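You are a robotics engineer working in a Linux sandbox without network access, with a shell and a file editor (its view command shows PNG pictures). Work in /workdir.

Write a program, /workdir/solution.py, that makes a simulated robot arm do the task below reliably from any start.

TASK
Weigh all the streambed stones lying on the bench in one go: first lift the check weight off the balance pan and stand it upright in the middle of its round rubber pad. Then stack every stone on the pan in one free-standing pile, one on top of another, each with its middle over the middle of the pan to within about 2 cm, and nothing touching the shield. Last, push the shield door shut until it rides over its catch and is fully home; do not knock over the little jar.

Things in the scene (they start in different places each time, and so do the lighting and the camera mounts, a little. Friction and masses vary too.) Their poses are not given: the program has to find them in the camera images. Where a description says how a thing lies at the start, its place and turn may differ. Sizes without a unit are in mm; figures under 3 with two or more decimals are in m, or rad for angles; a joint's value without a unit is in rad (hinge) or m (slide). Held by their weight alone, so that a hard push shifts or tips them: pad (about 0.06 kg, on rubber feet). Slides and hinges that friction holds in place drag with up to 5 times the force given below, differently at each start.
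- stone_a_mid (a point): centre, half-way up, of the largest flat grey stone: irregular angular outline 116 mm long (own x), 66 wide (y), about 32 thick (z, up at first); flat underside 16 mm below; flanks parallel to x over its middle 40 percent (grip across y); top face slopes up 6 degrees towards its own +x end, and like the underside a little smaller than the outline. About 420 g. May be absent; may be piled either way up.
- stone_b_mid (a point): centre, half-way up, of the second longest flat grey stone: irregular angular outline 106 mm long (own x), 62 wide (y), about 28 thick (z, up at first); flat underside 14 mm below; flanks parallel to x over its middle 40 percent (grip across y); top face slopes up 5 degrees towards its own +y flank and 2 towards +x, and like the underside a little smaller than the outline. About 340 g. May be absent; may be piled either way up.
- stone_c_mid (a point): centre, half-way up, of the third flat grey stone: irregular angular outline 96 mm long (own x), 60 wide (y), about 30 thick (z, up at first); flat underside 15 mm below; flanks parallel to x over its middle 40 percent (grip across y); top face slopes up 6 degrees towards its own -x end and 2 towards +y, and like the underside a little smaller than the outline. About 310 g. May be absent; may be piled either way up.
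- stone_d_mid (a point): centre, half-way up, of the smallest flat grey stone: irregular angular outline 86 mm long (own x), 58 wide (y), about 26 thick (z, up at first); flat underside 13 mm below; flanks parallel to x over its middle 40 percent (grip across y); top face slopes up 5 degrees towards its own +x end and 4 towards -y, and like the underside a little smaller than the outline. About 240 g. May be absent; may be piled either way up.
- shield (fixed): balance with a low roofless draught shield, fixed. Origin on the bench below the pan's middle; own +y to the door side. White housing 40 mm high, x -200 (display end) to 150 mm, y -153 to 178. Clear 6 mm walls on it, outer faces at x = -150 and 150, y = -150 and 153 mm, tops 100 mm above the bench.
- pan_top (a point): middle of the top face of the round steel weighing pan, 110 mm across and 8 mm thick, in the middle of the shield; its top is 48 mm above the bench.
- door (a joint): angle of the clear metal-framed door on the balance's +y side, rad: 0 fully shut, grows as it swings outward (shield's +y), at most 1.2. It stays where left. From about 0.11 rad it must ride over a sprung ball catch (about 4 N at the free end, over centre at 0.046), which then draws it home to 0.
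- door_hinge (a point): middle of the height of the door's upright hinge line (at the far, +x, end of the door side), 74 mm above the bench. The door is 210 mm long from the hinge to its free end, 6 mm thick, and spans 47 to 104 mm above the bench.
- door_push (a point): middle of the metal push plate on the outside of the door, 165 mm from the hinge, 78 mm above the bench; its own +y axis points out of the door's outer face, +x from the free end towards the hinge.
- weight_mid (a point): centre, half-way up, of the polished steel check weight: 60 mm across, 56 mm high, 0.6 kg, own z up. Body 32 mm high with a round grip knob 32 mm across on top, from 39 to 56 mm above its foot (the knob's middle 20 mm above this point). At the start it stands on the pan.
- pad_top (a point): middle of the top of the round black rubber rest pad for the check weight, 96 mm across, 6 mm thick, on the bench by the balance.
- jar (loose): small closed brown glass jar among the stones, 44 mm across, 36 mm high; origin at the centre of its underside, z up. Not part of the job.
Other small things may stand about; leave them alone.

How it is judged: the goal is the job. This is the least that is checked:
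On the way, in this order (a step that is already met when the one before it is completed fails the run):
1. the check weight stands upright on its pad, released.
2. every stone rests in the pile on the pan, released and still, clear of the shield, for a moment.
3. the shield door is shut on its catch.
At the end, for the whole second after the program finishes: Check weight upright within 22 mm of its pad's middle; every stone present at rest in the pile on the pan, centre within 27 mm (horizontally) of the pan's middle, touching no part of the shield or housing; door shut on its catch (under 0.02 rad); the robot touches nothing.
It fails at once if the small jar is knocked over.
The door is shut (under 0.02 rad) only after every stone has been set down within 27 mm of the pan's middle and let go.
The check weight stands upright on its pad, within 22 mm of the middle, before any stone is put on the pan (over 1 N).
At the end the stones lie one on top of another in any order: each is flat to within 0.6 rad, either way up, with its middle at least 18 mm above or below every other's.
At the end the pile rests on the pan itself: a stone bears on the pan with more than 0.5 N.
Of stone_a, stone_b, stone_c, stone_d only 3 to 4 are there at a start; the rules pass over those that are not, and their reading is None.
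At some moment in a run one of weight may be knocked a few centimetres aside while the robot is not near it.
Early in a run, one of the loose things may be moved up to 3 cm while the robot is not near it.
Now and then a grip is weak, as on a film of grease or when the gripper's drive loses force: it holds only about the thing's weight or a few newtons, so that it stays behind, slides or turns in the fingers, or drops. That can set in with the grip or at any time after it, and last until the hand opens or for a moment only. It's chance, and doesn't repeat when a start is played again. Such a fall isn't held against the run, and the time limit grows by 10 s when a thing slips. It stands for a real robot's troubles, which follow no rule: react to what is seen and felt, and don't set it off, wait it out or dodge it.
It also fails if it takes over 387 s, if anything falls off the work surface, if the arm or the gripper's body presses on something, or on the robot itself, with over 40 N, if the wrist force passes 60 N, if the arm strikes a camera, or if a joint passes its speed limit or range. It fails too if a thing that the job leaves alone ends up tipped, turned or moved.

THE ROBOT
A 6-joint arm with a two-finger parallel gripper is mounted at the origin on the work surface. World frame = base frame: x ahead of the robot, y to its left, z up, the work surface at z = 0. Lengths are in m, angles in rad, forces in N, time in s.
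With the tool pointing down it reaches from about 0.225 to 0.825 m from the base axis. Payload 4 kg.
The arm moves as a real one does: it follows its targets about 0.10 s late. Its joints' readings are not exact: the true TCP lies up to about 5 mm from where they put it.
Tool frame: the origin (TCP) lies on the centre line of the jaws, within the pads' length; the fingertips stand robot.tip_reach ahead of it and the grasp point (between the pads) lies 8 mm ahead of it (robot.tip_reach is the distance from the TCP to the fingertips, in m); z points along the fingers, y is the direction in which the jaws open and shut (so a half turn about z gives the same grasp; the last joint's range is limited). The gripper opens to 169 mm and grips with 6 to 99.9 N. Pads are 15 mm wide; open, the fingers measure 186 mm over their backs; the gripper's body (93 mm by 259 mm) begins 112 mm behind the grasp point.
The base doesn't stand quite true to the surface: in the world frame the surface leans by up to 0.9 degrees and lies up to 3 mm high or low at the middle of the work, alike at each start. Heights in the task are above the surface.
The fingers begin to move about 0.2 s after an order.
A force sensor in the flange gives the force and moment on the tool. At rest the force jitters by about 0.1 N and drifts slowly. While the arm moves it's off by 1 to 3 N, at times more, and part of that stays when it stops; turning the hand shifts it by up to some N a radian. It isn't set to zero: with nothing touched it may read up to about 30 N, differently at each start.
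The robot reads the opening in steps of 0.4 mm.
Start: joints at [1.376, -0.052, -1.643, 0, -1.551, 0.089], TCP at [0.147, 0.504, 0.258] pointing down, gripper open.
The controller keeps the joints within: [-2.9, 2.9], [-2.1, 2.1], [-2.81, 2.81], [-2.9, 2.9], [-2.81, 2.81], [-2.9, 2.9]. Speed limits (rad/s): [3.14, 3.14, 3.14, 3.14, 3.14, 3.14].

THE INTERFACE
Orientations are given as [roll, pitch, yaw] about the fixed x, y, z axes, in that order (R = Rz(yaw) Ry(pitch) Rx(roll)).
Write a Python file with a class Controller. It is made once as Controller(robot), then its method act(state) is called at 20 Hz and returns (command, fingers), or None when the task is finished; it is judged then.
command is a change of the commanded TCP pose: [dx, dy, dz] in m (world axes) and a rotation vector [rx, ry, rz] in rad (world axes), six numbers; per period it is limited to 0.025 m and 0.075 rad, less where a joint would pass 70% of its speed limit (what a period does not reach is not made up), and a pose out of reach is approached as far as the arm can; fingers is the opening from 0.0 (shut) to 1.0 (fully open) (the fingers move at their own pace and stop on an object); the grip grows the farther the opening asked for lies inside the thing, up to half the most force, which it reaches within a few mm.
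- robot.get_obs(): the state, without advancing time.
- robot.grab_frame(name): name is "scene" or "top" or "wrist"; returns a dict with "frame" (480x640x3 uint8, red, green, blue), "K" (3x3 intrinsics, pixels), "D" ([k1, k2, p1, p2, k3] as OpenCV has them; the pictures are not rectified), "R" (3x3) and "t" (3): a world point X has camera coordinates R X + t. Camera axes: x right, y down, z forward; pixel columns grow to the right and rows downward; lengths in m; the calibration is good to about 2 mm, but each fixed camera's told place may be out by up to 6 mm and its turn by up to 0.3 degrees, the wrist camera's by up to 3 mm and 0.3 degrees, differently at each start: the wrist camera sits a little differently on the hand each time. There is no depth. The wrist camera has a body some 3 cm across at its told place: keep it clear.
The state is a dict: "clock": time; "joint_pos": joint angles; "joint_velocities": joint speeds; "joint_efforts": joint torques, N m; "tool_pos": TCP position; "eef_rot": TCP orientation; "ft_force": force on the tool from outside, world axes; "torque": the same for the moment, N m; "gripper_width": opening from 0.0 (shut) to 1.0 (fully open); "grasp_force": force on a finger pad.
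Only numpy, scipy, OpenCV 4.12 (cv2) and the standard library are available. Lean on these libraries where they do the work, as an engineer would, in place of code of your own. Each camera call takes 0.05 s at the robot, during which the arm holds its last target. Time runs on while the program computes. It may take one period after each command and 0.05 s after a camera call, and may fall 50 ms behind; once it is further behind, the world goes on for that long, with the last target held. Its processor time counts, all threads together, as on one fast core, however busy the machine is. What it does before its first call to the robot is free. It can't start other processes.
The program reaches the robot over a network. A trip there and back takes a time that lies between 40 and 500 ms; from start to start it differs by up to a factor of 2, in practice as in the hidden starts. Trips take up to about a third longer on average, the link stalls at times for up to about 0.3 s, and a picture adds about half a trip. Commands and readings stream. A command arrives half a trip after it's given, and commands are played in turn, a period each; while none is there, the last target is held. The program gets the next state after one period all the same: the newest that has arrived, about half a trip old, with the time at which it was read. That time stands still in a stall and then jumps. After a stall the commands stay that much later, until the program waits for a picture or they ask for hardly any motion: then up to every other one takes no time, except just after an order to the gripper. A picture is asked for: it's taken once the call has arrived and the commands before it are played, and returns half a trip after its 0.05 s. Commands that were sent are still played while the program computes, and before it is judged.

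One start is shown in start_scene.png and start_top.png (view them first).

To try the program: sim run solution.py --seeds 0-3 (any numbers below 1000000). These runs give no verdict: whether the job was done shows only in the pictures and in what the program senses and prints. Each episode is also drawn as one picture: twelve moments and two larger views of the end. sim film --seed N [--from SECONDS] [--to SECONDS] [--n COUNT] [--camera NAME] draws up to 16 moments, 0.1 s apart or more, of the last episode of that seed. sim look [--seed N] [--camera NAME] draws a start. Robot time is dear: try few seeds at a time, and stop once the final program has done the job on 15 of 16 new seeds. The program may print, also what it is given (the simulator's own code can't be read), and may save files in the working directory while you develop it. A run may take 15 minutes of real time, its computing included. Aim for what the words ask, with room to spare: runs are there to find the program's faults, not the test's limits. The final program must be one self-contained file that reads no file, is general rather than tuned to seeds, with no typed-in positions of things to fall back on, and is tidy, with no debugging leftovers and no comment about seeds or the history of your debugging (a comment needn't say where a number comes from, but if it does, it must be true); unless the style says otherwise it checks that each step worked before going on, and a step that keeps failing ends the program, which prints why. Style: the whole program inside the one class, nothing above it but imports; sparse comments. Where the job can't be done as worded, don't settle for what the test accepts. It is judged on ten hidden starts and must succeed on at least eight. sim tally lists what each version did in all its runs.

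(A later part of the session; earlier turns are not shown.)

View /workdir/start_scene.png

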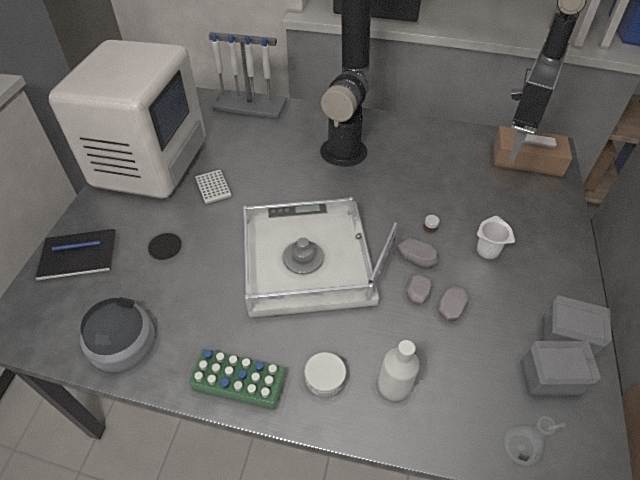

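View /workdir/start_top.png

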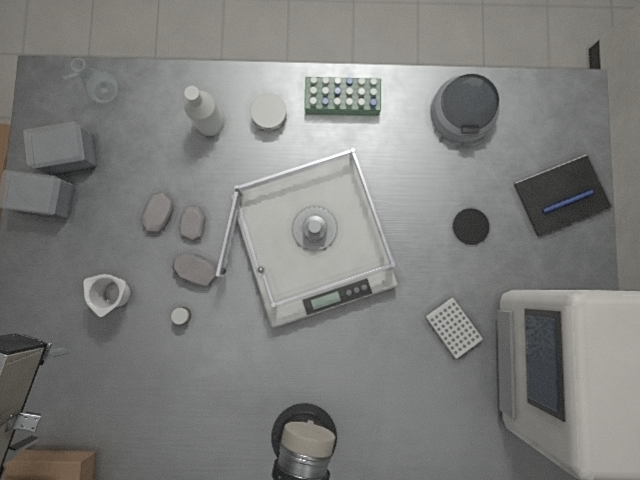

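```bash
cd /workdir; cat > solution.py <<'E'
from collections import deque
from types import SimpleNamespace

import cv2
import numpy as np
from scipy.optimize import least_squares
from scipy.spatial.transform import Rotation


class Controller:
    """Moves the check weight to its pad, piles the stones on the pan and shuts the shield door.

    Things are found by fitting their silhouettes to image edges; heights are found by touch.
    Steps are generators that yield one command a period.
    """

    # Outline (mm, own frame), thickness (mm), rise of the top face towards +x and +y (degrees).
    STONES = {
        "a": ([(58, -5), (53, 17), (23, 33), (-23, 33), (-47, 25), (-58, -13), (-39, -28),
               (-23, -33), (23, -33), (43, -25)], 32, (6, 0)),
        "b": ([(53, -7), (43, 21), (21, 31), (-21, 31), (-40, 22), (-53, -8), (-39, -27),
               (-21, -31), (21, -31), (38, -26)], 28, (2, 5)),
        "c": ([(48, -4), (36, 20), (19, 30), (-19, 30), (-41, 19), (-48, -8), (-36, -24),
               (-19, -30), (19, -30), (38, -24)], 30, (-6, 2)),
        "d": ([(43, -4), (39, 19), (17, 29), (-17, 29), (-36, 20), (-43, -12), (-29, -28),
               (-17, -29), (17, -29), (31, -20)], 26, (5, -4)),
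    }
    HOUSING, PAN, PAD, DOOR_TOP = 0.040, 0.048, 0.006, 0.104
    HINGE = np.array([0.141, 0.152, 0.0])
    AJAR = 0.19
    SPAN = 0.169
    PERIOD = 0.05
    HIGH, LOW = 0.23, 0.15  # TCP heights for surveying and for close looks
    TIP_GAP = 0.003
    EDGE = 0.025  # colour gradient per pixel that counts as half an edge
    MATCH = 0.5  # share of a silhouette that has to lie on edges
    UP = np.array([0.0, 0.0, 1.0])

    class Setback(Exception):
        """A step went wrong; it may be tried again after a fresh look."""

    class Failure(Exception):
        """The job can't be finished."""

    def __init__(self, robot):
        cv2.setNumThreads(1)
        self.robot = robot
        self.state = None
        self.forces = deque(maxlen=4)
        self.pos, self.yaw, self.tilt = np.zeros(3), 0.0, np.zeros(3)
        self.opening = self.SPAN
        self.held_width = None
        self.camera_shift = {name: np.zeros(3) for name in ("top", "scene", "wrist")}
        self.bench_points = []
        self.balance = self.pad = self.weight = self.door = self.jar = self.bottle = None
        self.names, self.loose, self.pile, self.free_sites = set(), {}, [], []
        self.job = self.run()

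    def act(self, state):
        self.state = state
        self.forces.append(np.array(state["ft_force"]))
        try:
            return next(self.job), self.opening / self.SPAN
        except StopIteration:
            print("Done.")
        except (self.Failure, self.Setback) as why:
            print(f"Giving up: {why}.")
        return None

    # ------------------------------------------------------------------ the job

    def run(self):
        yield from self.pause(0.8)
        self.adopt_pose()
        yield from self.find_fixtures()
        yield from self.persist(self.park_weight, 5)
        yield from self.survey_bench()
        yield from self.persist(self.pile_stones, 7)
        yield from self.persist(self.shut_door, 3)
        if self.weight_has_moved():
            yield from self.persist(self.park_weight, 3)

    def persist(self, step, tries):
        for attempt in range(tries):
            try:
                return (yield from step(retry=attempt > 0))
            except self.Setback as why:
                print(f"{self.state['clock']:.0f} s, {step.__name__}: {why}")
                if self.held_width:
                    raise
                yield from self.move([*self.pos[:2], max(self.pos[2], self.LOW)], speed=0.1)
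        raise self.Failure(f"{step.__name__} went wrong {tries} times")

    def park_weight(self, retry):
        for _ in range(4):
            yield from self.find_weight()
            if self.distance(self.weight, self.pad) < 0.009:
                yield from self.travel(self.balance, self.HIGH, 0.0)
                return
            yield from self.carry_weight()
        raise self.Failure("the check weight won't stay in the middle of its pad")

    def pile_stones(self, retry):
        if retry:
            yield from self.take_stock()
        for _ in range(14):
            if not self.loose:
                yield from self.survey_bench()
            if not self.loose:
                break
            name = self.next_stone()
            yield from self.travel(self.loose[name].pos, self.LOW, self.plan_grip(self.loose[name]).yaw)
            if self.weight_has_moved():
                yield from self.persist(self.park_weight, 3)
            else:
                yield from self.move_stone(name)
        if self.loose or len(self.pile) < max(len(self.names), 3):
            raise self.Setback("not every stone is in the pile")

    def shut_door(self, retry):
        if retry or self.door is None:
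            yield from self.find_door()
        if self.door > 0.012:
            yield from self.push_door(0.0)
        if self.door > 0.015:
            raise self.Setback(f"the door is still {self.door:.3f} rad open")

    # ------------------------------------------------------------------ the weight

    def carry_weight(self):
        # Yaw 0 keeps the hand's long side from swinging back into the equipment behind the pad.
        self.opening = 0.076
        floor = self.surface(self.weight)
        yield from self.travel(self.weight, self.LOW, 0.0)
        yield from self.reach_down(floor + 0.036, floor, 0.008)
        if self.distance(self.weight, self.balance) < 0.016:
            self.bench_points.append([*self.pos[:2], self.tip_height() - self.PAN, 1.0])
        yield from self.grip(0.060)
        height = self.level(self.balance) + self.DOOR_TOP + 0.04 + self.robot.tip_reach
        yield from self.travel(self.pad, height, 0.0)
        floor = self.level(self.pad) + self.PAD + self.TIP_GAP
        self.weight = self.pad.copy()
        yield from self.move([*self.pad[:2], floor + 0.035 + self.robot.tip_reach], speed=0.12)
        yield from self.set_down(floor, 0.006)
        yield from self.release(0.011)

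    # ------------------------------------------------------------------ the stones

    def next_stone(self):
        """Strays in the shield from the top down, then the largest stone with room for the fingers."""
        strays = [s for s in self.loose.values() if self.on_housing(s.pos)]
        if strays:
            return max(strays, key=lambda s: s.pos[2]).name
        grips = {name: self.plan_grip(self.loose[name]) for name in sorted(self.loose)}
        return max(grips, key=lambda name: (not grips[name].by_ends, min(grips[name].room, 0.007)))

    def move_stone(self, name):
        stone = yield from self.inspect(name)
        grip = self.plan_grip(stone)
        if self.door_in_the_way(stone, grip):
            yield from self.push_door(self.AJAR)
            return
        if grip.room < 0:
            raise self.Setback(f"no room for the fingers at stone {stone.name}")
        yield from self.pick(stone, grip)
        if grip.by_ends or not stone.level or not (yield from self.still_in_place(stone)):
            yield from self.lay_aside(stone, grip)
            yield from self.take_stock()
        else:
            yield from self.stack(stone, grip)

    def plan_grip(self, stone):
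        """The grip with the most room: across the flanks or, where they are hemmed in, by the ends."""
        others = [s for s in [*self.loose.values(), *self.pile]
                  if s.name != stone.name and s.pos[2] > stone.pos[2] - 0.015]
        obstacles = [self.outline(s) for s in others]
        if self.jar is not None:
            obstacles.append(self.jar + self.ring(0.024, 0))
        if self.on_housing(stone.pos):
            obstacles += [self.from_balance(wall) for wall in self.rails()]
        else:
            obstacles.append(self.from_balance(self.balance_shape()[0]))
        axis = stone.rot.apply([1, 0, 0])
        grips = []
        for by_ends, shifts in ((False, (0, -0.006, 0.006)), (True, (0,))):
            heading = np.arctan2(axis[1], axis[0]) + by_ends * np.pi / 2
            width = np.ptp(stone.shape[:, 0 if by_ends else 1])
            for shift in shifts:
                for margin in (0.012, 0.008, 0.005):
                    grip = SimpleNamespace(pos=stone.pos + shift * axis, yaw=self.easy_yaw(heading, stone.pos),
                                           width=width, opening=width + 2 * margin, by_ends=by_ends)
                    grip.room = min(margin, self.gap(self.fingers(grip), obstacles), self.body_room(grip))
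                    grips.append((grip.room - 0.3 * abs(shift) - 0.011 * by_ends, grip))
        return max(grips, key=lambda option: option[0])[1]

    def fingers(self, grip):
        half = grip.opening / 2
        pair = [self.box((-0.009, 0.009), (side * half, side * (half + 0.0085)), 0) for side in (-1, 1)]
        return self.placed(pair, *grip.pos[:2], grip.yaw)

    def body_room(self, grip):
        if self.bottle is None:
            return np.inf
        body = self.placed([self.box((-0.047, 0.047), (-0.13, 0.13), 0)], *grip.pos[:2], grip.yaw)
        return self.gap(body, [self.bottle + self.ring(0.036, 0)])

    def door_in_the_way(self, stone, grip):
        swept = [self.outline(stone), *self.fingers(grip)]
        return self.door > self.AJAR + 0.05 and self.gap(swept, self.door_shape([self.door])) < 0.016

    def pick(self, stone, grip):
        self.opening = grip.opening
        yield from self.move([*grip.pos[:2], self.pos[2]], grip.yaw)
        floor = stone.pos[2] - stone.half
        near_rails = self.gap(self.fingers(grip), self.door_shape([self.door])) < 0.012 or self.on_housing(stone.pos)
        top = self.level(stone.pos) + self.DOOR_TOP + 0.005 if near_rails else floor + 0.043
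        if stone.level:
            known = any(self.distance(p, stone.pos) < 0.25 for p in self.bench_points)
            yield from self.reach_down(top, floor, 0.004 if known else 0.007)
            floor = self.tip_height()
            self.bench_points.append([*self.pos[:2], floor, 1.0])
            stone.pos[2] = floor + stone.half
        else:
            yield from self.move([*self.pos[:2], max(top, floor + 0.045) + self.robot.tip_reach], speed=0.12)
            yield from self.feel(-self.UP, self.tip_height() - floor, 0.0025, 5.0)
        yield from self.grip(grip.width)
        hand = self.rotation()
        stone.in_hand = hand.inv().apply(stone.pos - self.pos) * [1, 0, 1], hand.inv() * stone.rot
        if stone.level:
            self.free_sites.append(stone)
        del self.loose[stone.name]
        yield from self.move([*self.pos[:2], self.carry_height()], speed=0.12)

    def carry_height(self):
        tallest = max(self.level(self.balance) + self.DOOR_TOP, self.pile_top()[0][2] + 0.005)
        return tallest + 0.045 + self.robot.tip_reach

    def still_in_place(self, stone):
        """Whether the held stone is still where the fingers took it."""
        view = yield from self.look()
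        hand = self.rotation()
        offset, turn = stone.in_hand

        def model(x):
            swing = Rotation.from_rotvec([0, x[3], x[4]])
            return [self.pos + hand.apply(offset + x[:3] + (swing * turn).apply(stone.shape))]

        x, score = self.fit([view], model, np.zeros(5), [0.003, 0.003, 0.0005, 0.01, 0.02], (8, 5, 3, 2))
        return score > 0.33 and np.linalg.norm(x[:3]) < 0.007 and abs(x[3]) < 0.14

    def pile_top(self):
        """The point of the pile's top face over the pan's middle, and that face's normal."""
        point = self.from_balance(self.PAN * self.UP)
        if not self.pile:
            return point, self.UP
        stone = self.pile[-1]
        normal = stone.rot.apply(stone.top_normal)
        point[2] += (stone.pos + stone.rot.apply(stone.half * self.UP) - point) @ normal / normal[2]
        return point, normal

    def stack(self, stone, grip):
        """Lay the stone flat on the pile, turned so that its sloping top face ends up as level as it can."""
        point, normal = self.pile_top()
        tilt = np.cross(self.UP, normal)
        offset, turn = stone.in_hand
        yaws = self.azimuth(point) + np.linspace(-2.6, 2.6, 105)
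        yaw = min(yaws, key=lambda yaw: 0.002 * abs(yaw - self.yaw) + np.linalg.norm(
            (self.rotation(yaw, tilt) * turn).apply(stone.top_normal)[:2]))
        hand = self.rotation(yaw, tilt)
        target = point + stone.half / normal[2] * self.UP - hand.apply(offset)
        yield from self.skirt_jar(target, yaw)
        yield from self.move([*target[:2], self.pos[2]], yaw, tilt)
        seated = yield from self.still_in_place(stone)
        if seated:
            yield from self.move(target + 0.025 * self.UP, speed=0.1)
            yield from self.set_down(target[2] - self.robot.tip_reach, 0.004)
            seated = self.pos[2] < target[2] + 0.008
        if not seated:
            yield from self.lay_aside(stone, grip)
            raise self.Setback(f"stone {stone.name} shifted in the fingers")
        stone.pos, stone.rot = self.pos + hand.apply(offset), hand * turn
        yield from self.release(0.018)
        self.pile.append(stone)
        views = yield from self.look_into_shield()
        if not self.confirm_top(views):
            raise self.Setback(f"stone {stone.name} didn't stay on the middle of the pile")

    def skirt_jar(self, target, yaw):
        """Go round the jar, not over it, while carrying."""
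        if self.jar is None:
            return
        path = (target - self.pos)[:2]
        share = (self.jar - self.pos)[:2] @ path / (path @ path)
        aside = (self.pos - self.jar)[:2] + share * path
        if 0.05 < share < 1 and np.linalg.norm(aside) < 0.07:
            via = self.jar[:2] + 0.1 * aside / (np.linalg.norm(aside) + 1e-9)
            yield from self.move([*via, self.pos[2]], self.yaw + share * (yaw - self.yaw))

    def lay_aside(self, stone, grip):
        """Put the held stone down where one lay before, to be gripped afresh."""
        obstacles = [self.outline(s) for s in self.loose.values()]
        obstacles += [self.from_balance(self.balance_shape()[0]), *self.door_shape([self.door])]
        if self.jar is not None:
            obstacles.append(self.jar + self.ring(0.024, 0))
        options = []
        for x, y, heading in self.sites:
            spot = SimpleNamespace(pos=np.array([x, y, 0]), opening=grip.opening)
            spot.yaw = self.easy_yaw(heading + grip.by_ends * np.pi / 2, spot.pos)
            footprint = self.placed([stone.shape], x, y, heading) + self.fingers(spot)
            options.append((min(self.gap(footprint, obstacles), self.body_room(spot)), spot))
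        spot = max(options, key=lambda option: option[0])[1]
        yield from self.travel(spot.pos, self.carry_height() + 0.01, spot.yaw)
        floor = self.level(spot.pos) + self.TIP_GAP
        yield from self.move([*spot.pos[:2], floor + 0.06 + self.robot.tip_reach], speed=0.1)
        yield from self.set_down(floor, 0.004)
        yield from self.release(0.016)

    # ------------------------------------------------------------------ the door

    def push_door(self, goal):
        """Push the plate with the side of the shut fingers until the door stands at `goal`."""
        def finger_at(angle, standoff=0.0):
            local = self.placed([np.array([[-0.165, 0.0125 + standoff, 0]])], *self.HINGE[:2], -angle)[0][0]
            return self.from_balance(local + (0.067 + self.robot.tip_reach) * self.UP)

        start = self.door + 0.14
        facing = self.easy_yaw(self.balance[2] + np.pi / 2 - start / 2, finger_at(start)) + start / 2
        self.opening = 0.0
        yield from self.travel(finger_at(start), self.LOW, facing - start)
        yield from self.await_fingers()
        yield from self.move(finger_at(start), speed=0.1)
        end = min(max(goal, 0.15), start)
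        yield from self.follow(lambda u: (finger_at(start + u * (end - start)), facing - start - u * (end - start),
                                          np.zeros(3)), 0.4 + (start - end) / 0.2)
        if goal == 0:
            stroke = finger_at(0, -0.005) - self.pos
            length = np.linalg.norm(stroke)
            # The catch resists first; only near home does resistance mean the stop.
            yield from self.feel(stroke / length, length - 0.009, 0.004, 30.0)
            yield from self.feel(stroke / length, np.linalg.norm(finger_at(0, -0.005) - self.pos), 0.003, 8.0)
        yield from self.move(finger_at(goal, 0.015), speed=0.04)
        yield from self.find_door()

    # ------------------------------------------------------------------ finding things

    def find_fixtures(self):
        top, scene = self.snapshot("top"), self.snapshot("scene")
        shape = self.balance_shape()
        reach = (0.5, 0.0), 0.45
        guess = self.search([top], shape, self.HOUSING, *reach, np.radians(np.arange(0, 360, 3)), 1, 0.004)[0]
        self.balance, score = self.fit([top], lambda x: self.placed(shape, *x), guess[1:], [0.02, 0.02, 0.1])
        if score < 0.3:
            raise self.Failure("can't find the balance")
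        self.balance[2] = self.wrap(self.balance[2])
        yield from self.calibrate_wrist()
        for name, view in (("top", top), ("scene", scene)):
            seen, _ = self.fit([view], lambda x: self.placed(shape, *x, self.level(self.balance)),
                               self.balance, [0.01, 0.01, 0.01])
            self.camera_shift[name][:2] = (self.balance - seen)[:2]
            view.eye = view.eye + self.camera_shift[name]
        self.pad = self.find_pad([top], (0.4, 0.0), 0.65)
        self.weight = self.from_balance(self.PAN * self.UP)
        self.find_bottle(top, scene)

    def calibrate_wrist(self):
        """See the balance from opposite sides: the mean places it, the difference the wrist camera."""
        shape, fits = self.balance_shape() + self.rails(), []
        for yaw in self.azimuth(self.balance) + np.array([np.pi / 2, -np.pi / 2]):
            yield from self.travel(self.balance, self.HIGH, yaw)
            view = yield from self.look()
            x, _ = self.fit([view], lambda x: self.placed(shape[1:4], *x), self.balance, [0.01, 0.01, 0.02], (12, 8, 4))
            x, score = self.fit([view], lambda x: self.placed(shape, *x), [*x, 0], [0.01, 0.01, 0.02, 0.004], (5, 3, 2))
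            if score < 0.3:
                raise self.Failure("the wrist camera doesn't confirm the balance")
            x[:2] = self.fit([view], lambda c: self.placed(shape[1:2], *c, *x[2:]), x[:2], [0.003] * 2, (3, 2))[0]
            fits.append(x)
        mean = np.mean(fits, axis=0)
        self.balance = mean[:3]
        self.camera_shift["wrist"] = self.rotation().inv().apply([*(mean - fits[1])[:2], 0])
        self.bench_points.append([*mean[:2], mean[3], 0.1])

    def find_pad(self, views, centre, half):
        z = self.level(centre) + self.PAD
        for score, x, y, _ in self.search(views, [self.ring(0.048, 0)], z, centre, half, [0], 5):
            inside, outside = (self.sample(views[0].colour, self.project(views[0], self.ring(r, z)[None] + [x, y, 0]))
                               for r in (0.042, 0.056))
            if score > 0.4 and np.median((outside - inside)[..., 0]) > 0.2:
                found, _ = self.fit(views, lambda c: [self.ring(0.048, z) + [*c, 0]], [x, y], [0.005] * 2, (4, 2))
                return np.array([*found, z])
        raise self.Setback("can't find the pad")

    def find_bottle(self, top, scene):
        """The tall bottle is the one thing near the stones that the hand's body could strike."""
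        shape = [self.ring(0.018, 0.196), self.ring(0.036, 0, 0.125)]
        centre = self.from_balance([0.1, 0.5, 0])
        caps = self.search([top], [self.ring(0.018, 0)], 0.192, centre, 0.4, [0], 12, 0.002)
        fits = [self.fit([top, scene], lambda c: self.placed(shape, *c, 0, self.level(c)), cap[1:3], [0.01] * 2, (5, 3, 2))
                for cap in caps if not self.on_housing(cap[1:3], 0.05)]
        found, score = max(fits, key=lambda fit: fit[1], default=(None, 0))
        self.bottle = np.array([*found, 0]) if score > 0.34 else None

    def find_weight(self):
        """Look where the weight was last known, then along its way from the pan to the pad."""
        shape = [self.ring(0.016, 0.056), self.ring(0.030, 0.0, 0.031)]
        between = (self.pad[:2] + self.balance[:2]) / 2
        if self.distance(self.pos, self.weight) > 0.15:
            yield from self.travel(self.balance, self.HIGH, 0.0)
        for spot in (self.weight, between, self.pad, self.balance):
            self.opening = self.SPAN
            yield from self.travel(spot, self.LOW + 0.02, 0.0)
            view = yield from self.look()
            fits = []
            for floor in (self.PAD, self.PAN):
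                z = self.level(spot) + floor + 0.056
                for _, *knob, _ in self.search([view], [self.ring(0.016, 0)], z, spot, 0.12, [0], 4, 0.001):
                    fits.append(self.fit([view], lambda c: self.placed(shape, *c, 0, self.surface(c)),
                                         knob, [0.004] * 2, (4, 2, 2)))
            found, score = max(fits, key=lambda fit: fit[1])
            if score > 0.42:
                self.weight = np.array([*found, self.surface(found)])
                if self.distance(spot, self.pad) < 0.06:
                    self.pad = self.find_pad([view], self.pad, 0.1)
                return
        raise self.Failure("can't find the check weight standing upright")

    def weight_has_moved(self):
        top = self.snapshot("top")
        z = self.level(self.pad) + self.PAD + 0.03
        found = self.search([top], [self.ring(0.03, 0)], z, self.pad, 0.09, [0], 1, 0.002)[0]
        return self.distance(found[1:3], self.pad) > 0.013

    def find_door(self):
        self.opening = self.SPAN
        views = []
        for spot in ((0.03, 0.2, 0), (0.03, 0.12, 0)):
            spot = self.from_balance(spot)
            yield from self.travel(spot, self.HIGH, self.balance[2] + np.pi / 2)
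            views.append((yield from self.look()))
        fits = [self.fit(views, self.door_shape, [angle], [0.03], (6, 3, 2)) for angle in np.arange(0, 1.21, 0.04)]
        angle, score = max(fits, key=lambda fit: fit[1])
        if score < 0.25:
            raise self.Setback("can't find the door")
        self.door = angle[0]

    def find_jar(self, views, centre, half):
        shape = [self.ring(0.0195, 0.036), self.ring(0.021, 0.0, 0.036)]
        z = self.level(centre)
        lids = self.search(views, [self.ring(0.0195, 0)], z + 0.036, centre, half, [0], 4, 0.002)
        fits = [self.fit(views, lambda c: self.placed(shape[:1], *c, 0, z), lid[1:3], [0.004] * 2, (3, 2))
                for lid in lids if not self.on_housing(lid[1:3])]
        found, score = max(fits, key=lambda fit: fit[1], default=(None, 0))
        if score > self.MATCH:
            self.jar = np.array([*found, 0])

    def survey_bench(self):
        """Stone-like outlines in the top picture are checked from close by with the wrist camera."""
        names = set(self.STONES) - {s.name for s in self.pile} - set(self.loose)
        if not names:
            return
        self.opening = self.SPAN
        yield from self.travel(self.balance, max(self.HIGH, self.pos[2]), self.yaw)
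        top = self.snapshot("top")
        centre, turns = self.from_balance([0, 0.4, 0]), np.radians(np.arange(0, 180, 12))
        peaks = sorted((peak for name in names for peak in self.search(
            [top], [self.stone(name).shape], self.level(centre) + 0.02, centre, 0.45, turns, 12)), reverse=True)
        spots = []
        for score, *spot, _ in peaks:
            if (score > 0.44 and 0.25 < np.hypot(*spot) < 0.8 and not self.on_housing(spot, 0.015)
                    and self.to_balance(spot)[1] > -0.05 and all(self.distance(spot, s) > 0.05 for s in spots)):
                spots.append(spot)
        spots, views = spots[:len(names) + 2], []
        if self.door is None:
            yield from self.find_door()
        unseen = list(spots)
        while unseen:
            nearest = min(unseen, key=lambda s: self.distance(s, self.pos))
            middle = np.mean([s for s in unseen if self.distance(s, nearest) < 0.17], axis=0)
            yaw = self.azimuth(middle) + 0.6
            yield from self.travel(middle - 0.06 * np.array([np.cos(yaw), np.sin(yaw)]), self.HIGH, yaw)
            views.append((yield from self.look()))
            unseen = [s for s in unseen if self.distance(s, nearest) >= 0.17]
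        sightings = []
        for spot in spots:
            near = sorted(views, key=lambda view: self.distance(view.eye, spot))[:2]
            near = near[:1 + (self.distance(near[-1].eye, spot) < 0.2)]
            sightings += self.identify(near, spot, self.level(spot), names)
        self.accept(sightings)
        if self.jar is None:
            self.find_jar(views + [top], centre, 0.35)
            self.sites = [(*s.pos[:2], s.rot.as_euler("zyx")[0]) for s in self.loose.values()]

    def identify(self, views, spot, floor, names, askew=False):
        """Fits of the named stones, each way round, to whatever lies near `spot` on `floor`."""
        peaks = self.search(views, [self.stone("b").shape], floor + 0.02, spot, 0.11, np.radians(np.arange(0, 180, 6)), 3,
                            0.002)
        _, x, y, yaw = max(peaks, key=lambda peak: peak[0] * (self.distance(peak[1:3], spot) < 0.045))
        fits = []
        for name in names:
            for flipped in (False, True)[:1 + (name in self.handled)]:
                for turn in (0, np.pi):
                    stone = self.stone(name, flipped)
                    stone.pos, stone.rot = np.array([x, y, floor + stone.half]), Rotation.from_euler("z", yaw + turn)
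                    fits.append(self.refit(views, stone, *((0.01, 0.1) if askew else (1e-4, 1e-4))))
                    fits[-1].level = not askew
        return fits

    def refit(self, views, stone, height_spread=1e-4, tilt_spread=1e-4):
        def model(x):
            return [stone.pos + x[:3] + (Rotation.from_rotvec(x[3:]) * stone.rot).apply(stone.shape)]

        spread = [0.01, 0.01, height_spread, tilt_spread, tilt_spread, 0.2]
        x, score = self.fit(views, model, np.zeros(6), spread, (10, 6, 3, 2))
        return SimpleNamespace(**{**vars(stone), "pos": stone.pos + x[:3], "score": score,
                                  "rot": Rotation.from_rotvec(x[3:]) * stone.rot})

    def accept(self, sightings):
        for stone in sorted(sightings, key=lambda s: -s.score):
            taken = any(np.linalg.norm(stone.pos - s.pos) < 0.04 for s in self.loose.values())
            if stone.score > self.MATCH and stone.name not in self.loose and not taken:
                self.loose[stone.name] = stone
        self.names = self.handled | set(self.loose)

    def inspect(self, name):
        """A close look at the stone below the hand and at its neighbours, which may have moved."""
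        stone = self.loose[name]
        if not stone.level:
            return stone
        self.opening = self.SPAN
        view = yield from self.look()
        names = set(self.STONES) - {s.name for s in self.pile}
        best = max(self.identify([view], stone.pos, self.level(stone.pos), names),
                   key=lambda s: s.score + 0.08 * (s.name == name))
        if best.score < self.MATCH - 0.08 or (best.name != name and best.name in self.loose):
            raise self.Setback(f"stone {name} isn't where it was seen")
        del self.loose[name]
        for other in list(self.loose.values()):
            if self.distance(other.pos, best.pos) < 0.16:
                seen = max(self.identify([view], other.pos, self.level(other.pos), [other.name]), key=lambda s: s.score)
                if seen.score > self.MATCH and self.distance(seen.pos, best.pos) > 0.05:
                    self.loose[other.name] = seen
        self.loose[best.name] = best
        self.names = self.handled | set(self.loose)
        if self.jar is not None and self.distance(self.jar, best.pos) < 0.15:
            self.find_jar([view], self.jar, 0.06)
        return best

    def look_into_shield(self):
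        height = max(self.LOW, self.pile_top()[0][2] + 0.08)
        yield from self.move([*self.pos[:2], max(height, self.pos[2])], speed=0.1)
        self.opening = self.SPAN
        views = []
        for spot in (self.balance, self.from_balance([0, 0.07, 0])):
            yield from self.travel(spot, height, self.yaw)
            views.append((yield from self.look()))
        return views

    def confirm_top(self, views):
        stone = self.pile[-1]
        seen = self.refit(views, stone, 0.002)
        if seen.score < 0.33 or abs(seen.pos[2] - stone.pos[2]) > 0.012 or self.distance(seen.pos, self.balance) > 0.016:
            return False
        stone.pos[:2] = seen.pos[:2]
        return True

    def take_stock(self):
        """After a mishap: see what is left of the pile and where the other stones have come to lie."""
        yield from self.travel(self.balance, self.HIGH, self.yaw)
        views = yield from self.look_into_shield()
        while True:
            self.loose = {}
            missing = self.handled - {s.name for s in self.pile}
            top = self.pile_top()[0][2]
            for floor in {self.level(self.balance) + 0.044, top} if missing else ():
                peaks = self.search(views, [self.stone("b").shape], floor + 0.02, self.balance, 0.22,
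                                    np.radians(np.arange(0, 180, 12)), 4)
                self.accept([s for peak in peaks for s in self.identify(views, peak[1:3], floor, missing, askew=True)
                             if self.on_housing(s.pos)])
            covered = any(s.pos[2] > top and self.distance(s.pos, self.balance) < 0.05 for s in self.loose.values())
            if not self.pile or covered or self.confirm_top(views):
                break
            self.pile.pop()
        self.door = None
        yield from self.find_door()
        yield from self.survey_bench()

    # ------------------------------------------------------------------ geometry

    @staticmethod
    def ring(radius, *heights):
        a = np.linspace(0, 2 * np.pi, 32, endpoint=False)
        return np.vstack([np.c_[radius * np.cos(a), radius * np.sin(a), np.full(32, z)] for z in heights])

    @staticmethod
    def box(xs, ys, *heights):
        return np.array([(x, y, z) for x in xs for y in ys for z in heights], float)

    @staticmethod
    def placed(parts, x, y, yaw, z=0.0):
        turn = Rotation.from_rotvec([0, 0, yaw]).as_matrix()
        return [part @ turn.T + [x, y, z] for part in parts]

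    @staticmethod
    def distance(a, b):
        return np.hypot(a[0] - b[0], a[1] - b[1])

    @staticmethod
    def wrap(angle):
        return (angle + np.pi) % (2 * np.pi) - np.pi

    @staticmethod
    def azimuth(point):
        return np.arctan2(point[1], point[0])

    def easy_yaw(self, heading, point):
        """Of the two yaws along `heading`, the one nearer the middle of the last joint's range."""
        return self.azimuth(point) + self.wrap(2 * (heading - self.azimuth(point))) / 2

    def gap(self, parts, obstacles):
        """Least distance in plan from the convex parts to the convex obstacles; negative on overlap."""
        hulls = [cv2.convexHull(o[:, :2].astype(np.float32)) for o in obstacles]
        points = np.vstack([self.silhouette(p[:, :2], 0.004)[0] @ p[:, :2] for p in parts])
        return min(-cv2.pointPolygonTest(hull, (x, y), True) for hull in hulls for x, y in points)

    def stone(self, name, flipped=False):
        """A stone's model in the frame in which the face it rests on is level."""
        outline, thick, slope = self.STONES[name]
        rim, half, slope = np.array(outline) / 1000, thick / 2000, np.tan(np.radians(slope))
        shape = np.vstack([np.c_[rim, np.full(10, 0.002)], np.c_[0.9 * rim, half + 0.9 * rim @ slope],
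                           np.c_[0.88 * rim, np.full(10, -half)]])
        normal = np.r_[-slope, 1] / np.linalg.norm(np.r_[slope, 1])
        if flipped:
            over = Rotation.from_euler("x", np.pi) * Rotation.from_rotvec(np.cross(normal, self.UP))
            shape, normal = over.apply(shape), over.apply(-self.UP)
        return SimpleNamespace(name=name, shape=shape, half=half, top_normal=normal)

    @staticmethod
    def outline(stone):
        return stone.pos + stone.rot.apply(stone.shape)

    def balance_shape(self):
        """Housing, pan, display panel and display window."""
        return [self.box((-0.2, 0.15), (-0.153, 0.178), self.HOUSING), self.ring(0.055, self.PAN),
                self.box((-0.198, -0.156), (-0.085, 0.085), self.HOUSING),
                self.box((-0.191, -0.165), (-0.005, 0.067), self.HOUSING)]

    def rails(self):
        return [self.box(xs, ys, 0.101) for xs, ys in (
            ((-0.151, -0.143), (-0.147, 0.15)), ((0.143, 0.151), (-0.147, 0.15)),
            ((-0.147, 0.147), (-0.151, -0.143)), ((-0.147, -0.073), (0.146, 0.154)))]

    def door_shape(self, angle):
        bars = [self.box((-0.21, -0.008), (-0.004, 0.004), *z) for z in ((0.098, 0.104), (0.047, 0.053))]
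        return [self.from_balance(bar) for bar in self.placed(bars, *self.HINGE[:2], -angle[0])]

    def from_balance(self, points):
        return self.placed([np.asarray(points, float)], *self.balance, self.level(self.balance))[0]

    def to_balance(self, point):
        return Rotation.from_rotvec([0, 0, -self.balance[2]]).apply([*(point[:2] - self.balance[:2]), 0])

    def on_housing(self, point, margin=0.0):
        x, y, _ = self.to_balance(point)
        return -0.2 - margin < x < 0.15 + margin and -0.153 - margin < y < 0.178 + margin

    def level(self, point):
        """Height of the bench, from a plane through the (x, y, z, trust) points that leans only as it must."""
        if not self.bench_points:
            return 0.0
        x, y, z, trust = np.array(self.bench_points).T
        rows = np.c_[np.ones(len(x)), x - point[0], y - point[1]] * trust[:, None]
        return np.linalg.lstsq(np.r_[rows, 0.08 * np.eye(3)[1:]], np.r_[z * trust, 0, 0], rcond=None)[0][0]

    def surface(self, point):
        """Height of whatever the weight would stand on at `point`."""
        if self.on_housing(point):
            return self.level(point) + (self.PAN if self.distance(point, self.balance) < 0.055 else self.HOUSING)
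        return self.level(point) + self.PAD * (self.distance(point, self.pad) < 0.048)

    # ------------------------------------------------------------------ pictures

    def snapshot(self, camera):
        shot = self.robot.grab_frame(camera)
        image = cv2.undistort(shot["frame"], shot["K"], shot["D"]).astype(np.float32)
        valid = cv2.erode((image.sum(2) > 0).astype(np.uint8), np.ones((7, 7)), borderValue=0)
        # Log colour ratios ignore shadows and glare; brightness makes up where the tints are alike.
        red, green, blue = cv2.split(np.log(cv2.GaussianBlur(image, (0, 0), 1.1) + 10))
        light = np.log(cv2.GaussianBlur(image.mean(2), (0, 0), 0.8) + 10)
        colour = cv2.merge([light, 6 * (red - blue), 6 * (green - (red + blue) / 2)])
        shift = self.camera_shift[camera]
        eye = -shot["R"].T @ shot["t"] + (self.rotation().apply(shift) if camera == "wrist" else shift)
        return SimpleNamespace(colour=colour, valid=valid, lens=shot["K"] @ shot["R"], eye=eye)

    def look(self):
        """A wrist picture with the hand itself masked out."""
        yield from self.settle()
        yield from self.await_fingers()
        view = self.snapshot("wrist")
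        view.valid[355:] = 0
        half = self.width() / 2
        for side in (-1, 1):
            ys = side * (half - 0.001), side * (half + 0.011)
            finger = np.r_[self.box((-0.01, 0.01), ys, 0.02), self.box((-0.018, 0.018), ys, -0.1)]
            pixels = self.project(view, self.pos + self.rotation().apply(finger))
            cv2.fillConvexPoly(view.valid, cv2.convexHull(pixels.astype(np.int32)), 0)
        return view

    @staticmethod
    def project(view, points):
        p = (points - view.eye) @ view.lens.T
        return p[..., :2] / p[..., 2:]

    @staticmethod
    def sample(image, pixels):
        return cv2.remap(image, pixels.astype(np.float32), None, cv2.INTER_LINEAR)

    @staticmethod
    def silhouette(points, spacing):
        """Evenly spaced points on the 2-D convex hull, as mixtures of the vertices, and their normals."""
        first = cv2.convexHull(points.astype(np.float32), returnPoints=False)[:, 0]
        second = np.roll(first, -1)
        sides = points[second] - points[first]
        lengths = np.linalg.norm(sides, axis=1) + 1e-9
        ends = np.cumsum(lengths)
        along = np.linspace(0, ends[-1], int(np.clip(ends[-1] / spacing, 8, 600)), endpoint=False)
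        side = np.searchsorted(ends, along, side="right")
        share = ((ends[side] - along) / lengths[side])[:, None]
        corners = np.eye(len(points))
        mix = share * corners[first[side]] + (1 - share) * corners[second[side]]
        return mix, (sides[:, ::-1] * [1, -1] / lengths[:, None])[side]

    def search(self, views, parts, z, centre, half, turns, count, cell=0.0025):
        """The best (score, x, y, yaw) at which the parts' plan outlines match edge directions at height z."""
        steps = np.arange(-half, half, cell)
        grid = np.dstack([*np.meshgrid(centre[0] + steps, centre[1] + steps), np.full((len(steps),) * 2, z)])
        field, seen = 0, 0
        for view in views:
            pixels = self.project(view, grid)
            flat, valid = self.sample(view.colour, pixels), self.sample(view.valid, pixels)
            gx, gy = (cv2.Sobel(flat, cv2.CV_32F, *order, scale=1 / 8) for order in ((1, 0), (0, 1)))
            gain = valid / ((gx ** 2 + gy ** 2).sum(2) + self.EDGE ** 2)
            field = field + np.dstack([(gx ** 2 - gy ** 2).sum(2), 2 * (gx * gy).sum(2)]) * gain[..., None]
            seen = seen + valid
        field = cv2.GaussianBlur(field / np.maximum(seen, 1)[..., None], (0, 0), 0.7)
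        rim = int(max(np.linalg.norm(p[:, :2], axis=1).max() for p in parts) / cell) + 2
        field = cv2.copyMakeBorder(field.astype(np.float32), rim, rim, rim, rim, cv2.BORDER_CONSTANT)
        scores = []
        for yaw in turns:
            template, total = np.zeros((2 * rim + 1, 2 * rim + 1, 2), np.float32), 0
            for part in self.placed(parts, 0, 0, yaw):
                cells = part[:, :2] / cell + rim
                mix, normals = self.silhouette(cells, 1.0)
                cols, rows = np.rint(mix @ cells).astype(int).T
                np.add.at(template, (rows, cols), np.c_[normals[:, 0] ** 2 - normals[:, 1] ** 2, 2 * normals.prod(1)])
                total += len(mix)
            scores.append(cv2.matchTemplate(field, template / total, cv2.TM_CCORR))
        best, turn = np.max(scores, axis=0), np.argmax(scores, axis=0)
        rows, cols = np.nonzero(best == cv2.dilate(best, np.ones((25, 25))))
        peaks = zip(best[rows, cols], *grid[rows, cols, :2].T, np.asarray(turns)[turn[rows, cols]])
        return sorted(peaks, reverse=True)[:count]

    def edges(self, view, points, reach):
        """The likeliest image edge within `reach` pixels of each point on the silhouette of `points`."""
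        pixels = self.project(view, points)
        mix, normals = self.silhouette(pixels, 3.0)
        offsets = np.arange(-reach - 2, reach + 2.1, 0.5)
        lines = (mix @ pixels)[:, None] + offsets[:, None] * normals[:, None]
        keep = self.sample(view.valid, lines).min(1) > 0
        profile = self.sample(view.colour, lines)
        slopes = np.linalg.norm(profile[:, 2:] - profile[:, :-2], axis=2)
        slope = slopes[:, 1:-1]
        strength = slope ** 2 / (slope ** 2 + self.EDGE ** 2) * (slope >= np.maximum(slopes[:, 2:], slopes[:, :-2]))
        pick = np.argmax(strength * slope ** 0.3 * np.exp(-0.5 * (offsets[2:-2] / reach) ** 2), axis=1)
        rows = np.arange(len(mix))
        found = (lines[rows, pick + 2] * normals).sum(1)
        return mix[keep], normals[keep], found[keep], strength[rows, pick][keep], len(mix)

    def fit(self, views, model, guess, spread, reaches=(6, 4, 2, 2)):
        """Fit the convex parts model(x) to image edges; returns x and the share of silhouette matched."""
        guess, spread = np.array(guess, float), np.array(spread, float)
        u = np.zeros(len(guess))
        for reach in reaches:
            matches = [(view, i, *self.edges(view, part, reach))
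                       for view in views for i, part in enumerate(model(guess + u * spread))]
            weights = np.concatenate([match[5] for match in matches])
            if len(weights) < 10:
                return guess, 0.0

            def misfit(u):
                parts = model(guess + u * spread)
                return np.concatenate([(mix @ self.project(view, parts[i]) * normals).sum(1) - found
                                       for view, i, mix, normals, found, *_ in matches])

            u = least_squares(lambda u: np.r_[weights * misfit(u), u], u, loss="soft_l1",
                              f_scale=0.25 * reach, max_nfev=4).x
        expected = max(len(weights), 0.6 * sum(match[6] for match in matches) / len(views))
        return guess + u * spread, np.sum(weights * np.exp(-0.5 * (misfit(u) / 0.8) ** 2)) / expected

    # ------------------------------------------------------------------ motion

    def rotation(self, yaw=None, tilt=None):
        yaw, tilt = (self.yaw, self.tilt) if yaw is None else (yaw, tilt)
        return Rotation.from_rotvec(tilt) * Rotation.from_euler("xz", [np.pi, yaw])

    def adopt_pose(self):
        self.pos = np.array(self.state["tool_pos"], float)
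        self.yaw += self.wrap(self.state["eef_rot"][2] - self.yaw)
        self.tilt = (Rotation.from_euler("xyz", self.state["eef_rot"])
                     * self.rotation(self.yaw, np.zeros(3)).inv()).as_rotvec()

    def width(self):
        return self.state["gripper_width"] * self.SPAN

    def tip_height(self):
        return self.pos[2] - self.robot.tip_reach

    def step(self, pos, yaw, tilt):
        command = np.r_[pos - self.pos, (self.rotation(yaw, tilt) * self.rotation().inv()).as_rotvec()]
        self.pos, self.yaw, self.tilt = np.array(pos, float), yaw, tilt
        yield command
        if self.held_width and self.width() < self.held_width - 0.012:
            self.held_width = None
            raise self.Setback("the load slipped out of the fingers")

    def pause(self, seconds):
        for _ in range(round(seconds / self.PERIOD)):
            yield from self.step(self.pos, self.yaw, self.tilt)

    def follow(self, path, seconds):
        """Follow path(u), u from 0 to 1, starting and stopping gently."""
        rest = np.mean(self.forces, axis=0)
        for u in np.linspace(0, 1, int(seconds / self.PERIOD) + 2)[1:]:
            yield from self.step(*path(u * u * (3 - 2 * u)))
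            if np.linalg.norm(self.forces[-1] - rest) > 28:
                yield from self.step(np.array(self.state["tool_pos"]), self.yaw, self.tilt)
                raise self.Setback("the hand ran into something")

    def move(self, pos, yaw=None, tilt=None, speed=0.22):
        start = self.pos, self.yaw, self.tilt
        change = [new - old if new is not None else 0 * old for new, old in zip((np.array(pos), yaw, tilt), start)]
        seconds = max(np.linalg.norm(change[0]) / speed, (abs(change[1]) + np.linalg.norm(change[2])) / 0.9)
        if seconds > 1e-3:
            yield from self.follow(lambda u: [a + u * b for a, b in zip(start, change)], seconds + 0.25)

    def travel(self, point, height, yaw):
        """Up, across and down to `height` over `point`, with the hand upright."""
        far = self.distance(point, self.pos) > 0.03
        cruise = max(height, self.pile_top()[0][2] + 0.05, self.pos[2] if far else 0)
        yield from self.move([*self.pos[:2], cruise], speed=0.13)
        yield from self.move([point[0], point[1], cruise], yaw, np.zeros(3))
        yield from self.move([point[0], point[1], height])

    def settle(self):
        """Wait until the readings show the arm at rest on its target."""
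        for _ in range(40):
            yield from self.pause(self.PERIOD)
            if (np.linalg.norm(self.state["tool_pos"] - self.pos) < 0.002
                    and np.abs(self.state["joint_velocities"]).max() < 0.015):
                return
        self.adopt_pose()

    def feel(self, direction, distance, lead, limit):
        """Advance until the resistance passes `limit`; returns whether it did.

        The target never leads the last reading by more than `lead`, which bounds the force
        however late the readings are.
        """
        yield from self.settle()
        yield from self.pause(0.15)
        rest, start, origin = np.mean(self.forces, axis=0), self.pos, np.array(self.state["tool_pos"])
        sent, pressed = 0.0, 0
        for _ in range(500):
            seen = (self.state["tool_pos"] - origin) @ direction
            pressed = pressed + 1 if (rest - self.forces[-1]) @ direction > limit else 0
            if pressed >= 3:
                yield from self.step(start + seen * direction, self.yaw, self.tilt)
                return True
            if seen > distance - 0.001:
                return False
            sent += np.clip(min(seen + lead, distance) - sent, 0, lead / 5)
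            yield from self.step(start + sent * direction, self.yaw, self.tilt)
        return True

    def reach_down(self, top, floor, doubt):
        """Lower the open fingers past things up to `top` until they touch `floor`."""
        yield from self.await_fingers()
        yield from self.move([*self.pos[:2], top + self.robot.tip_reach], speed=0.13)
        if (yield from self.feel(-self.UP, self.tip_height() - floor - doubt, 0.004, 6.0)):
            if self.tip_height() > floor + 0.011:
                raise self.Setback("a finger came down on something")
        elif not (yield from self.feel(-self.UP, doubt + 0.012, 0.0018, 3.0)):
            raise self.Setback("the fingers found no surface")

    def set_down(self, floor, doubt):
        """Lower the load until it bears, which is expected with the fingertips at `floor`."""
        if not (yield from self.feel(-self.UP, self.tip_height() - floor - doubt, 0.003, 5.0)):
            yield from self.feel(-self.UP, doubt + 0.01, 0.0018, 3.5)

    def await_fingers(self):
        for _ in range(60):
            if self.held_width or abs(self.width() - self.opening) < 0.002:
                return
            yield from self.pause(self.PERIOD)

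    def grip(self, width):
        yield from self.move(self.pos + self.TIP_GAP * self.UP)
        opening, self.opening = self.opening, 0.0
        firm = 0
        for _ in range(50):
            yield from self.pause(self.PERIOD)
            firm = firm + 1 if self.state["grasp_force"] > 25 else 0
            if firm >= 5:
                break
        if firm < 5 or abs(self.width() - width) > 0.008:
            self.opening = opening
            yield from self.await_fingers()
            raise self.Setback("the grip isn't firm")
        self.held_width = self.width()
        self.handled |= set()

    def release(self, extra):
        yield from self.pause(0.2)
        self.opening, self.held_width = self.held_width + extra, None
        yield from self.await_fingers()
        yield from self.pause(0.2)
        yield from self.move(self.pos + 0.05 * self.rotation().apply(-self.UP), speed=0.07)
E
python3 - <<'E'
s=open('solution.py').read()
s=s.replace("        self.handled |= set()\n","")
s=s.replace("self.names, self.loose, self.pile, self.free_sites = set(), {}, [], []","self.names, self.handled = set(), set()\n        self.loose, self.pile, self.sites = {}, [], []")
s=s.replace("""        if stone.level:
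            self.free_sites.append(stone)
""","""        self.handled.add(stone.name)
""")
open('solution.py','w').write(s)
E
cat > devtail.py <<'E'

import pickle, time, functools, inspect as _i, traceback
Base=Controller
class Controller(Base):
    INJECT=None
    def __init__(s,robot):
        s.shots=[]; s.log=[]; s.fits=[]; s.t0=time.time(); s.out=[]
        class R:
            tip_reach=robot.tip_reach
            def grab_frame(_,n):
                f=robot.grab_frame(n); s.shots.append(dict(f,name=n,clock=s.state['clock'],pos=s.pos.copy(),yaw=s.yaw,tilt=s.tilt.copy(),w=s.width(),shift=dict(s.camera_shift))); return f
        np.set_printoptions(precision=4,suppress=True,linewidth=200)
        super().__init__(R())
    def say(s,*a): s.out.append(' '.join(map(str,(f"{s.state['clock']:6.1f}",)+a)))
    def snapshot(s,c):
        v=super().snapshot(c); v.idx=len(s.shots)-1; return v
    def fit(s,views,model,*a,**k):
        x,q=super().fit(views,model,*a,**k); fr=_i.currentframe().f_back; who=fr.f_code.co_name
        if who=='refit': who=fr.f_back.f_code.co_name
        s.fits.append((who,q,x,[(v.idx,[s.project(v,p) for p in model(x)]) for v in views],s.state['clock']))
        if who in('calibrate_wrist','still_in_place','confirm_top','find_fixtures'): s.say(who,x,round(q,2))
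        return x,q
    def identify(s,views,spot,*a,**k):
        r=super().identify(views,spot,*a,**k); b=sorted(r,key=lambda t:-t.score)
        s.say('  id',len(views),b[0].pos,[f'{t.name}{t.rot.as_euler("zyx")[0]:+.2f}:{t.score:.2f}' for t in b[:3]]); return r
    def act(s,st):
        s.log.append(np.r_[st['clock'],st['tool_pos'],st['ft_force'],st['torque'],st['gripper_width']*.169,st['grasp_force'],s.pos,s.opening,st['joint_pos'][5]])
        try: r=super().act(st)
        except Exception: print(traceback.format_exc()); r=None
        if r is not None and s.INJECT: r=s.INJECT(r)
        if r is None:
            key=int(s.shots[0]['frame'].astype(int).sum())
            s.say('END pile',[(t.name,(t.pos[:2]-s.balance[:2]).round(4).tolist()) for t in s.pile],'door',s.door,'w',s.weight-s.pad)
            print('KEY',key); print(s.out[-1])
            pickle.dump(dict(shots=s.shots,log=np.array(s.log),fits=s.fits,out=s.out),open(f'data/run_{key}.pkl','wb'))
        return r
def _wrap(name,fn):
    f=getattr(Base,name)
    if _i.isgeneratorfunction(f):
        @functools.wraps(f)
        def g(s,*a,**k):
            n=len(s.fits); r=yield from f(s,*a,**k); s.say(name,fn(s,a,r),[round(float(q),2) for q in sorted((t[1] for t in s.fits[n:] if t[0]==name),reverse=True)[:6]] or ''); return r
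    else:
        def g(s,*a,**k):
            n=len(s.fits); r=f(s,*a,**k); s.say(name,fn(s,a,r),[round(float(q),2) for q in sorted((t[1] for t in s.fits[n:] if t[0]==name),reverse=True)[:6]] or ''); return r
    setattr(Controller,name,g)
for n,fn in dict(find_weight=lambda s,a,r:(s.weight,s.pad),find_door=lambda s,a,r:s.door,find_jar=lambda s,a,r:s.jar,find_bottle=lambda s,a,r:s.bottle,
  find_fixtures=lambda s,a,r:(s.balance,s.camera_shift),weight_has_moved=lambda s,a,r:r,survey_bench=lambda s,a,r:sorted(s.loose),
  reach_down=lambda s,a,r:f'touch-floor {1000*(s.tip_height()-a[1]):.1f}',set_down=lambda s,a,r:f'touch-floor {1000*(s.tip_height()-a[0]):.1f}',
  grip=lambda s,a,r:(round(a[0],4),round(s.width(),4),round(s.state['grasp_force'],1)),pick=lambda s,a,r:(a[0].name,round(a[1].room,4),a[1].by_ends),
  release=lambda s,a,r:'',push_door=lambda s,a,r:a,lay_aside=lambda s,a,r:'',take_stock=lambda s,a,r:([t.name for t in s.pile],{k:v.pos for k,v in s.loose.items()})).items(): _wrap(n,fn)
E
cat > go.sh <<'E'
#!/bin/bash
cat solution.py devtail.py $2 > dev.py
sim run dev.py --seeds $1 | tee last.log
python3 - <<'P'
import re,os
t=open('last.log').read()
for b in re.split(r'^seed ',t,flags=re.M)[1:]:
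    m=re.search(r'KEY (\d+)',b)
    if m: os.replace(f'data/run_{m[1]}.pkl',f'data/s{re.match(r"[0-9]+",b)[0]}.pkl')
P
E
cat > show.py <<'E'
import sys,pickle,cv2,numpy as np
d=pickle.load(open(f'data/s{sys.argv[1]}.pkl','rb'))
if len(sys.argv)==2: print('\n'.join(d['out'])); sys.exit()
t0,t1=map(float,sys.argv[2:4]); ims=[]
for i,f in enumerate(d['shots']):
    if not t0<=f['clock']<=t1 or (f['name']!='wrist' and len(sys.argv)<5): continue
    im=cv2.undistort(f['frame'],f['K'],f['D'])[...,::-1].copy()
    F=sorted([(q,who,P) for who,q,x,vs,_ in d['fits'] for j,P in vs if j==i],key=lambda a:-a[0]); done=[]
    for q,who,P in F:
        c=P[0].mean(0)
        if any(w==who and (np.linalg.norm(c-k)<35 or who in('find_door','find_weight')) for w,k in done) or (q<.3 and who=='identify'): continue
        done.append((who,c))
        for p in P: cv2.polylines(im,[(cv2.convexHull(p.astype('f4'))*16).astype('i4')],True,(0,255,0) if q>.5 else (0,0,255),1,cv2.LINE_AA,4)
        cv2.putText(im,f'{q:.2f}',tuple(c.astype(int).tolist()),0,.45,(0,255,255))
    cv2.putText(im,f"{f['clock']:.1f}",(5,20),0,.6,(0,255,255)); ims.append(im[:400])
while len(ims)%3: ims.append(ims[0]*0)
cv2.imwrite('m0.png',np.vstack([np.hstack(ims[i:i+3]) for i in range(0,len(ims),3)]))
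E
chmod +x go.sh; time ./go.sh 0; python3 show.py 0
```

```text
seed 0: stopped at 387.01 s: out of time (387.01 s, 10.03 s of it while the program computed)
  peaks (forces smoothed over 0.04 s; joint_speed as a share of its limit): {'wrist_N': 27.16, 'joint_speed': 0.44}
  printed:
    210 s, pile_stones: stone d didn't stay on the middle of the pile
    299 s, pile_stones: stone d didn't stay on the middle of the pile
    385 s, pile_stones: stone d didn't stay on the middle of the pile
seed 0 drawn, picture: /workdir/pics/film_40_0.png
1 run

real	6m2.870s
user	0m0.047s
sys	0m0.008s
Traceback (most recent call last):
  File "/workdir/show.py", line 2, in <module>
    d=pickle.load(open(f'data/s{sys.argv[1]}.pkl','rb'))
                  ~~~~^^^^^^^^^^^^^^^^^^^^^^^^^^^^^^^^^
FileNotFoundError: [Errno 2] No such file or directory: 'data/s0.pkl'
```

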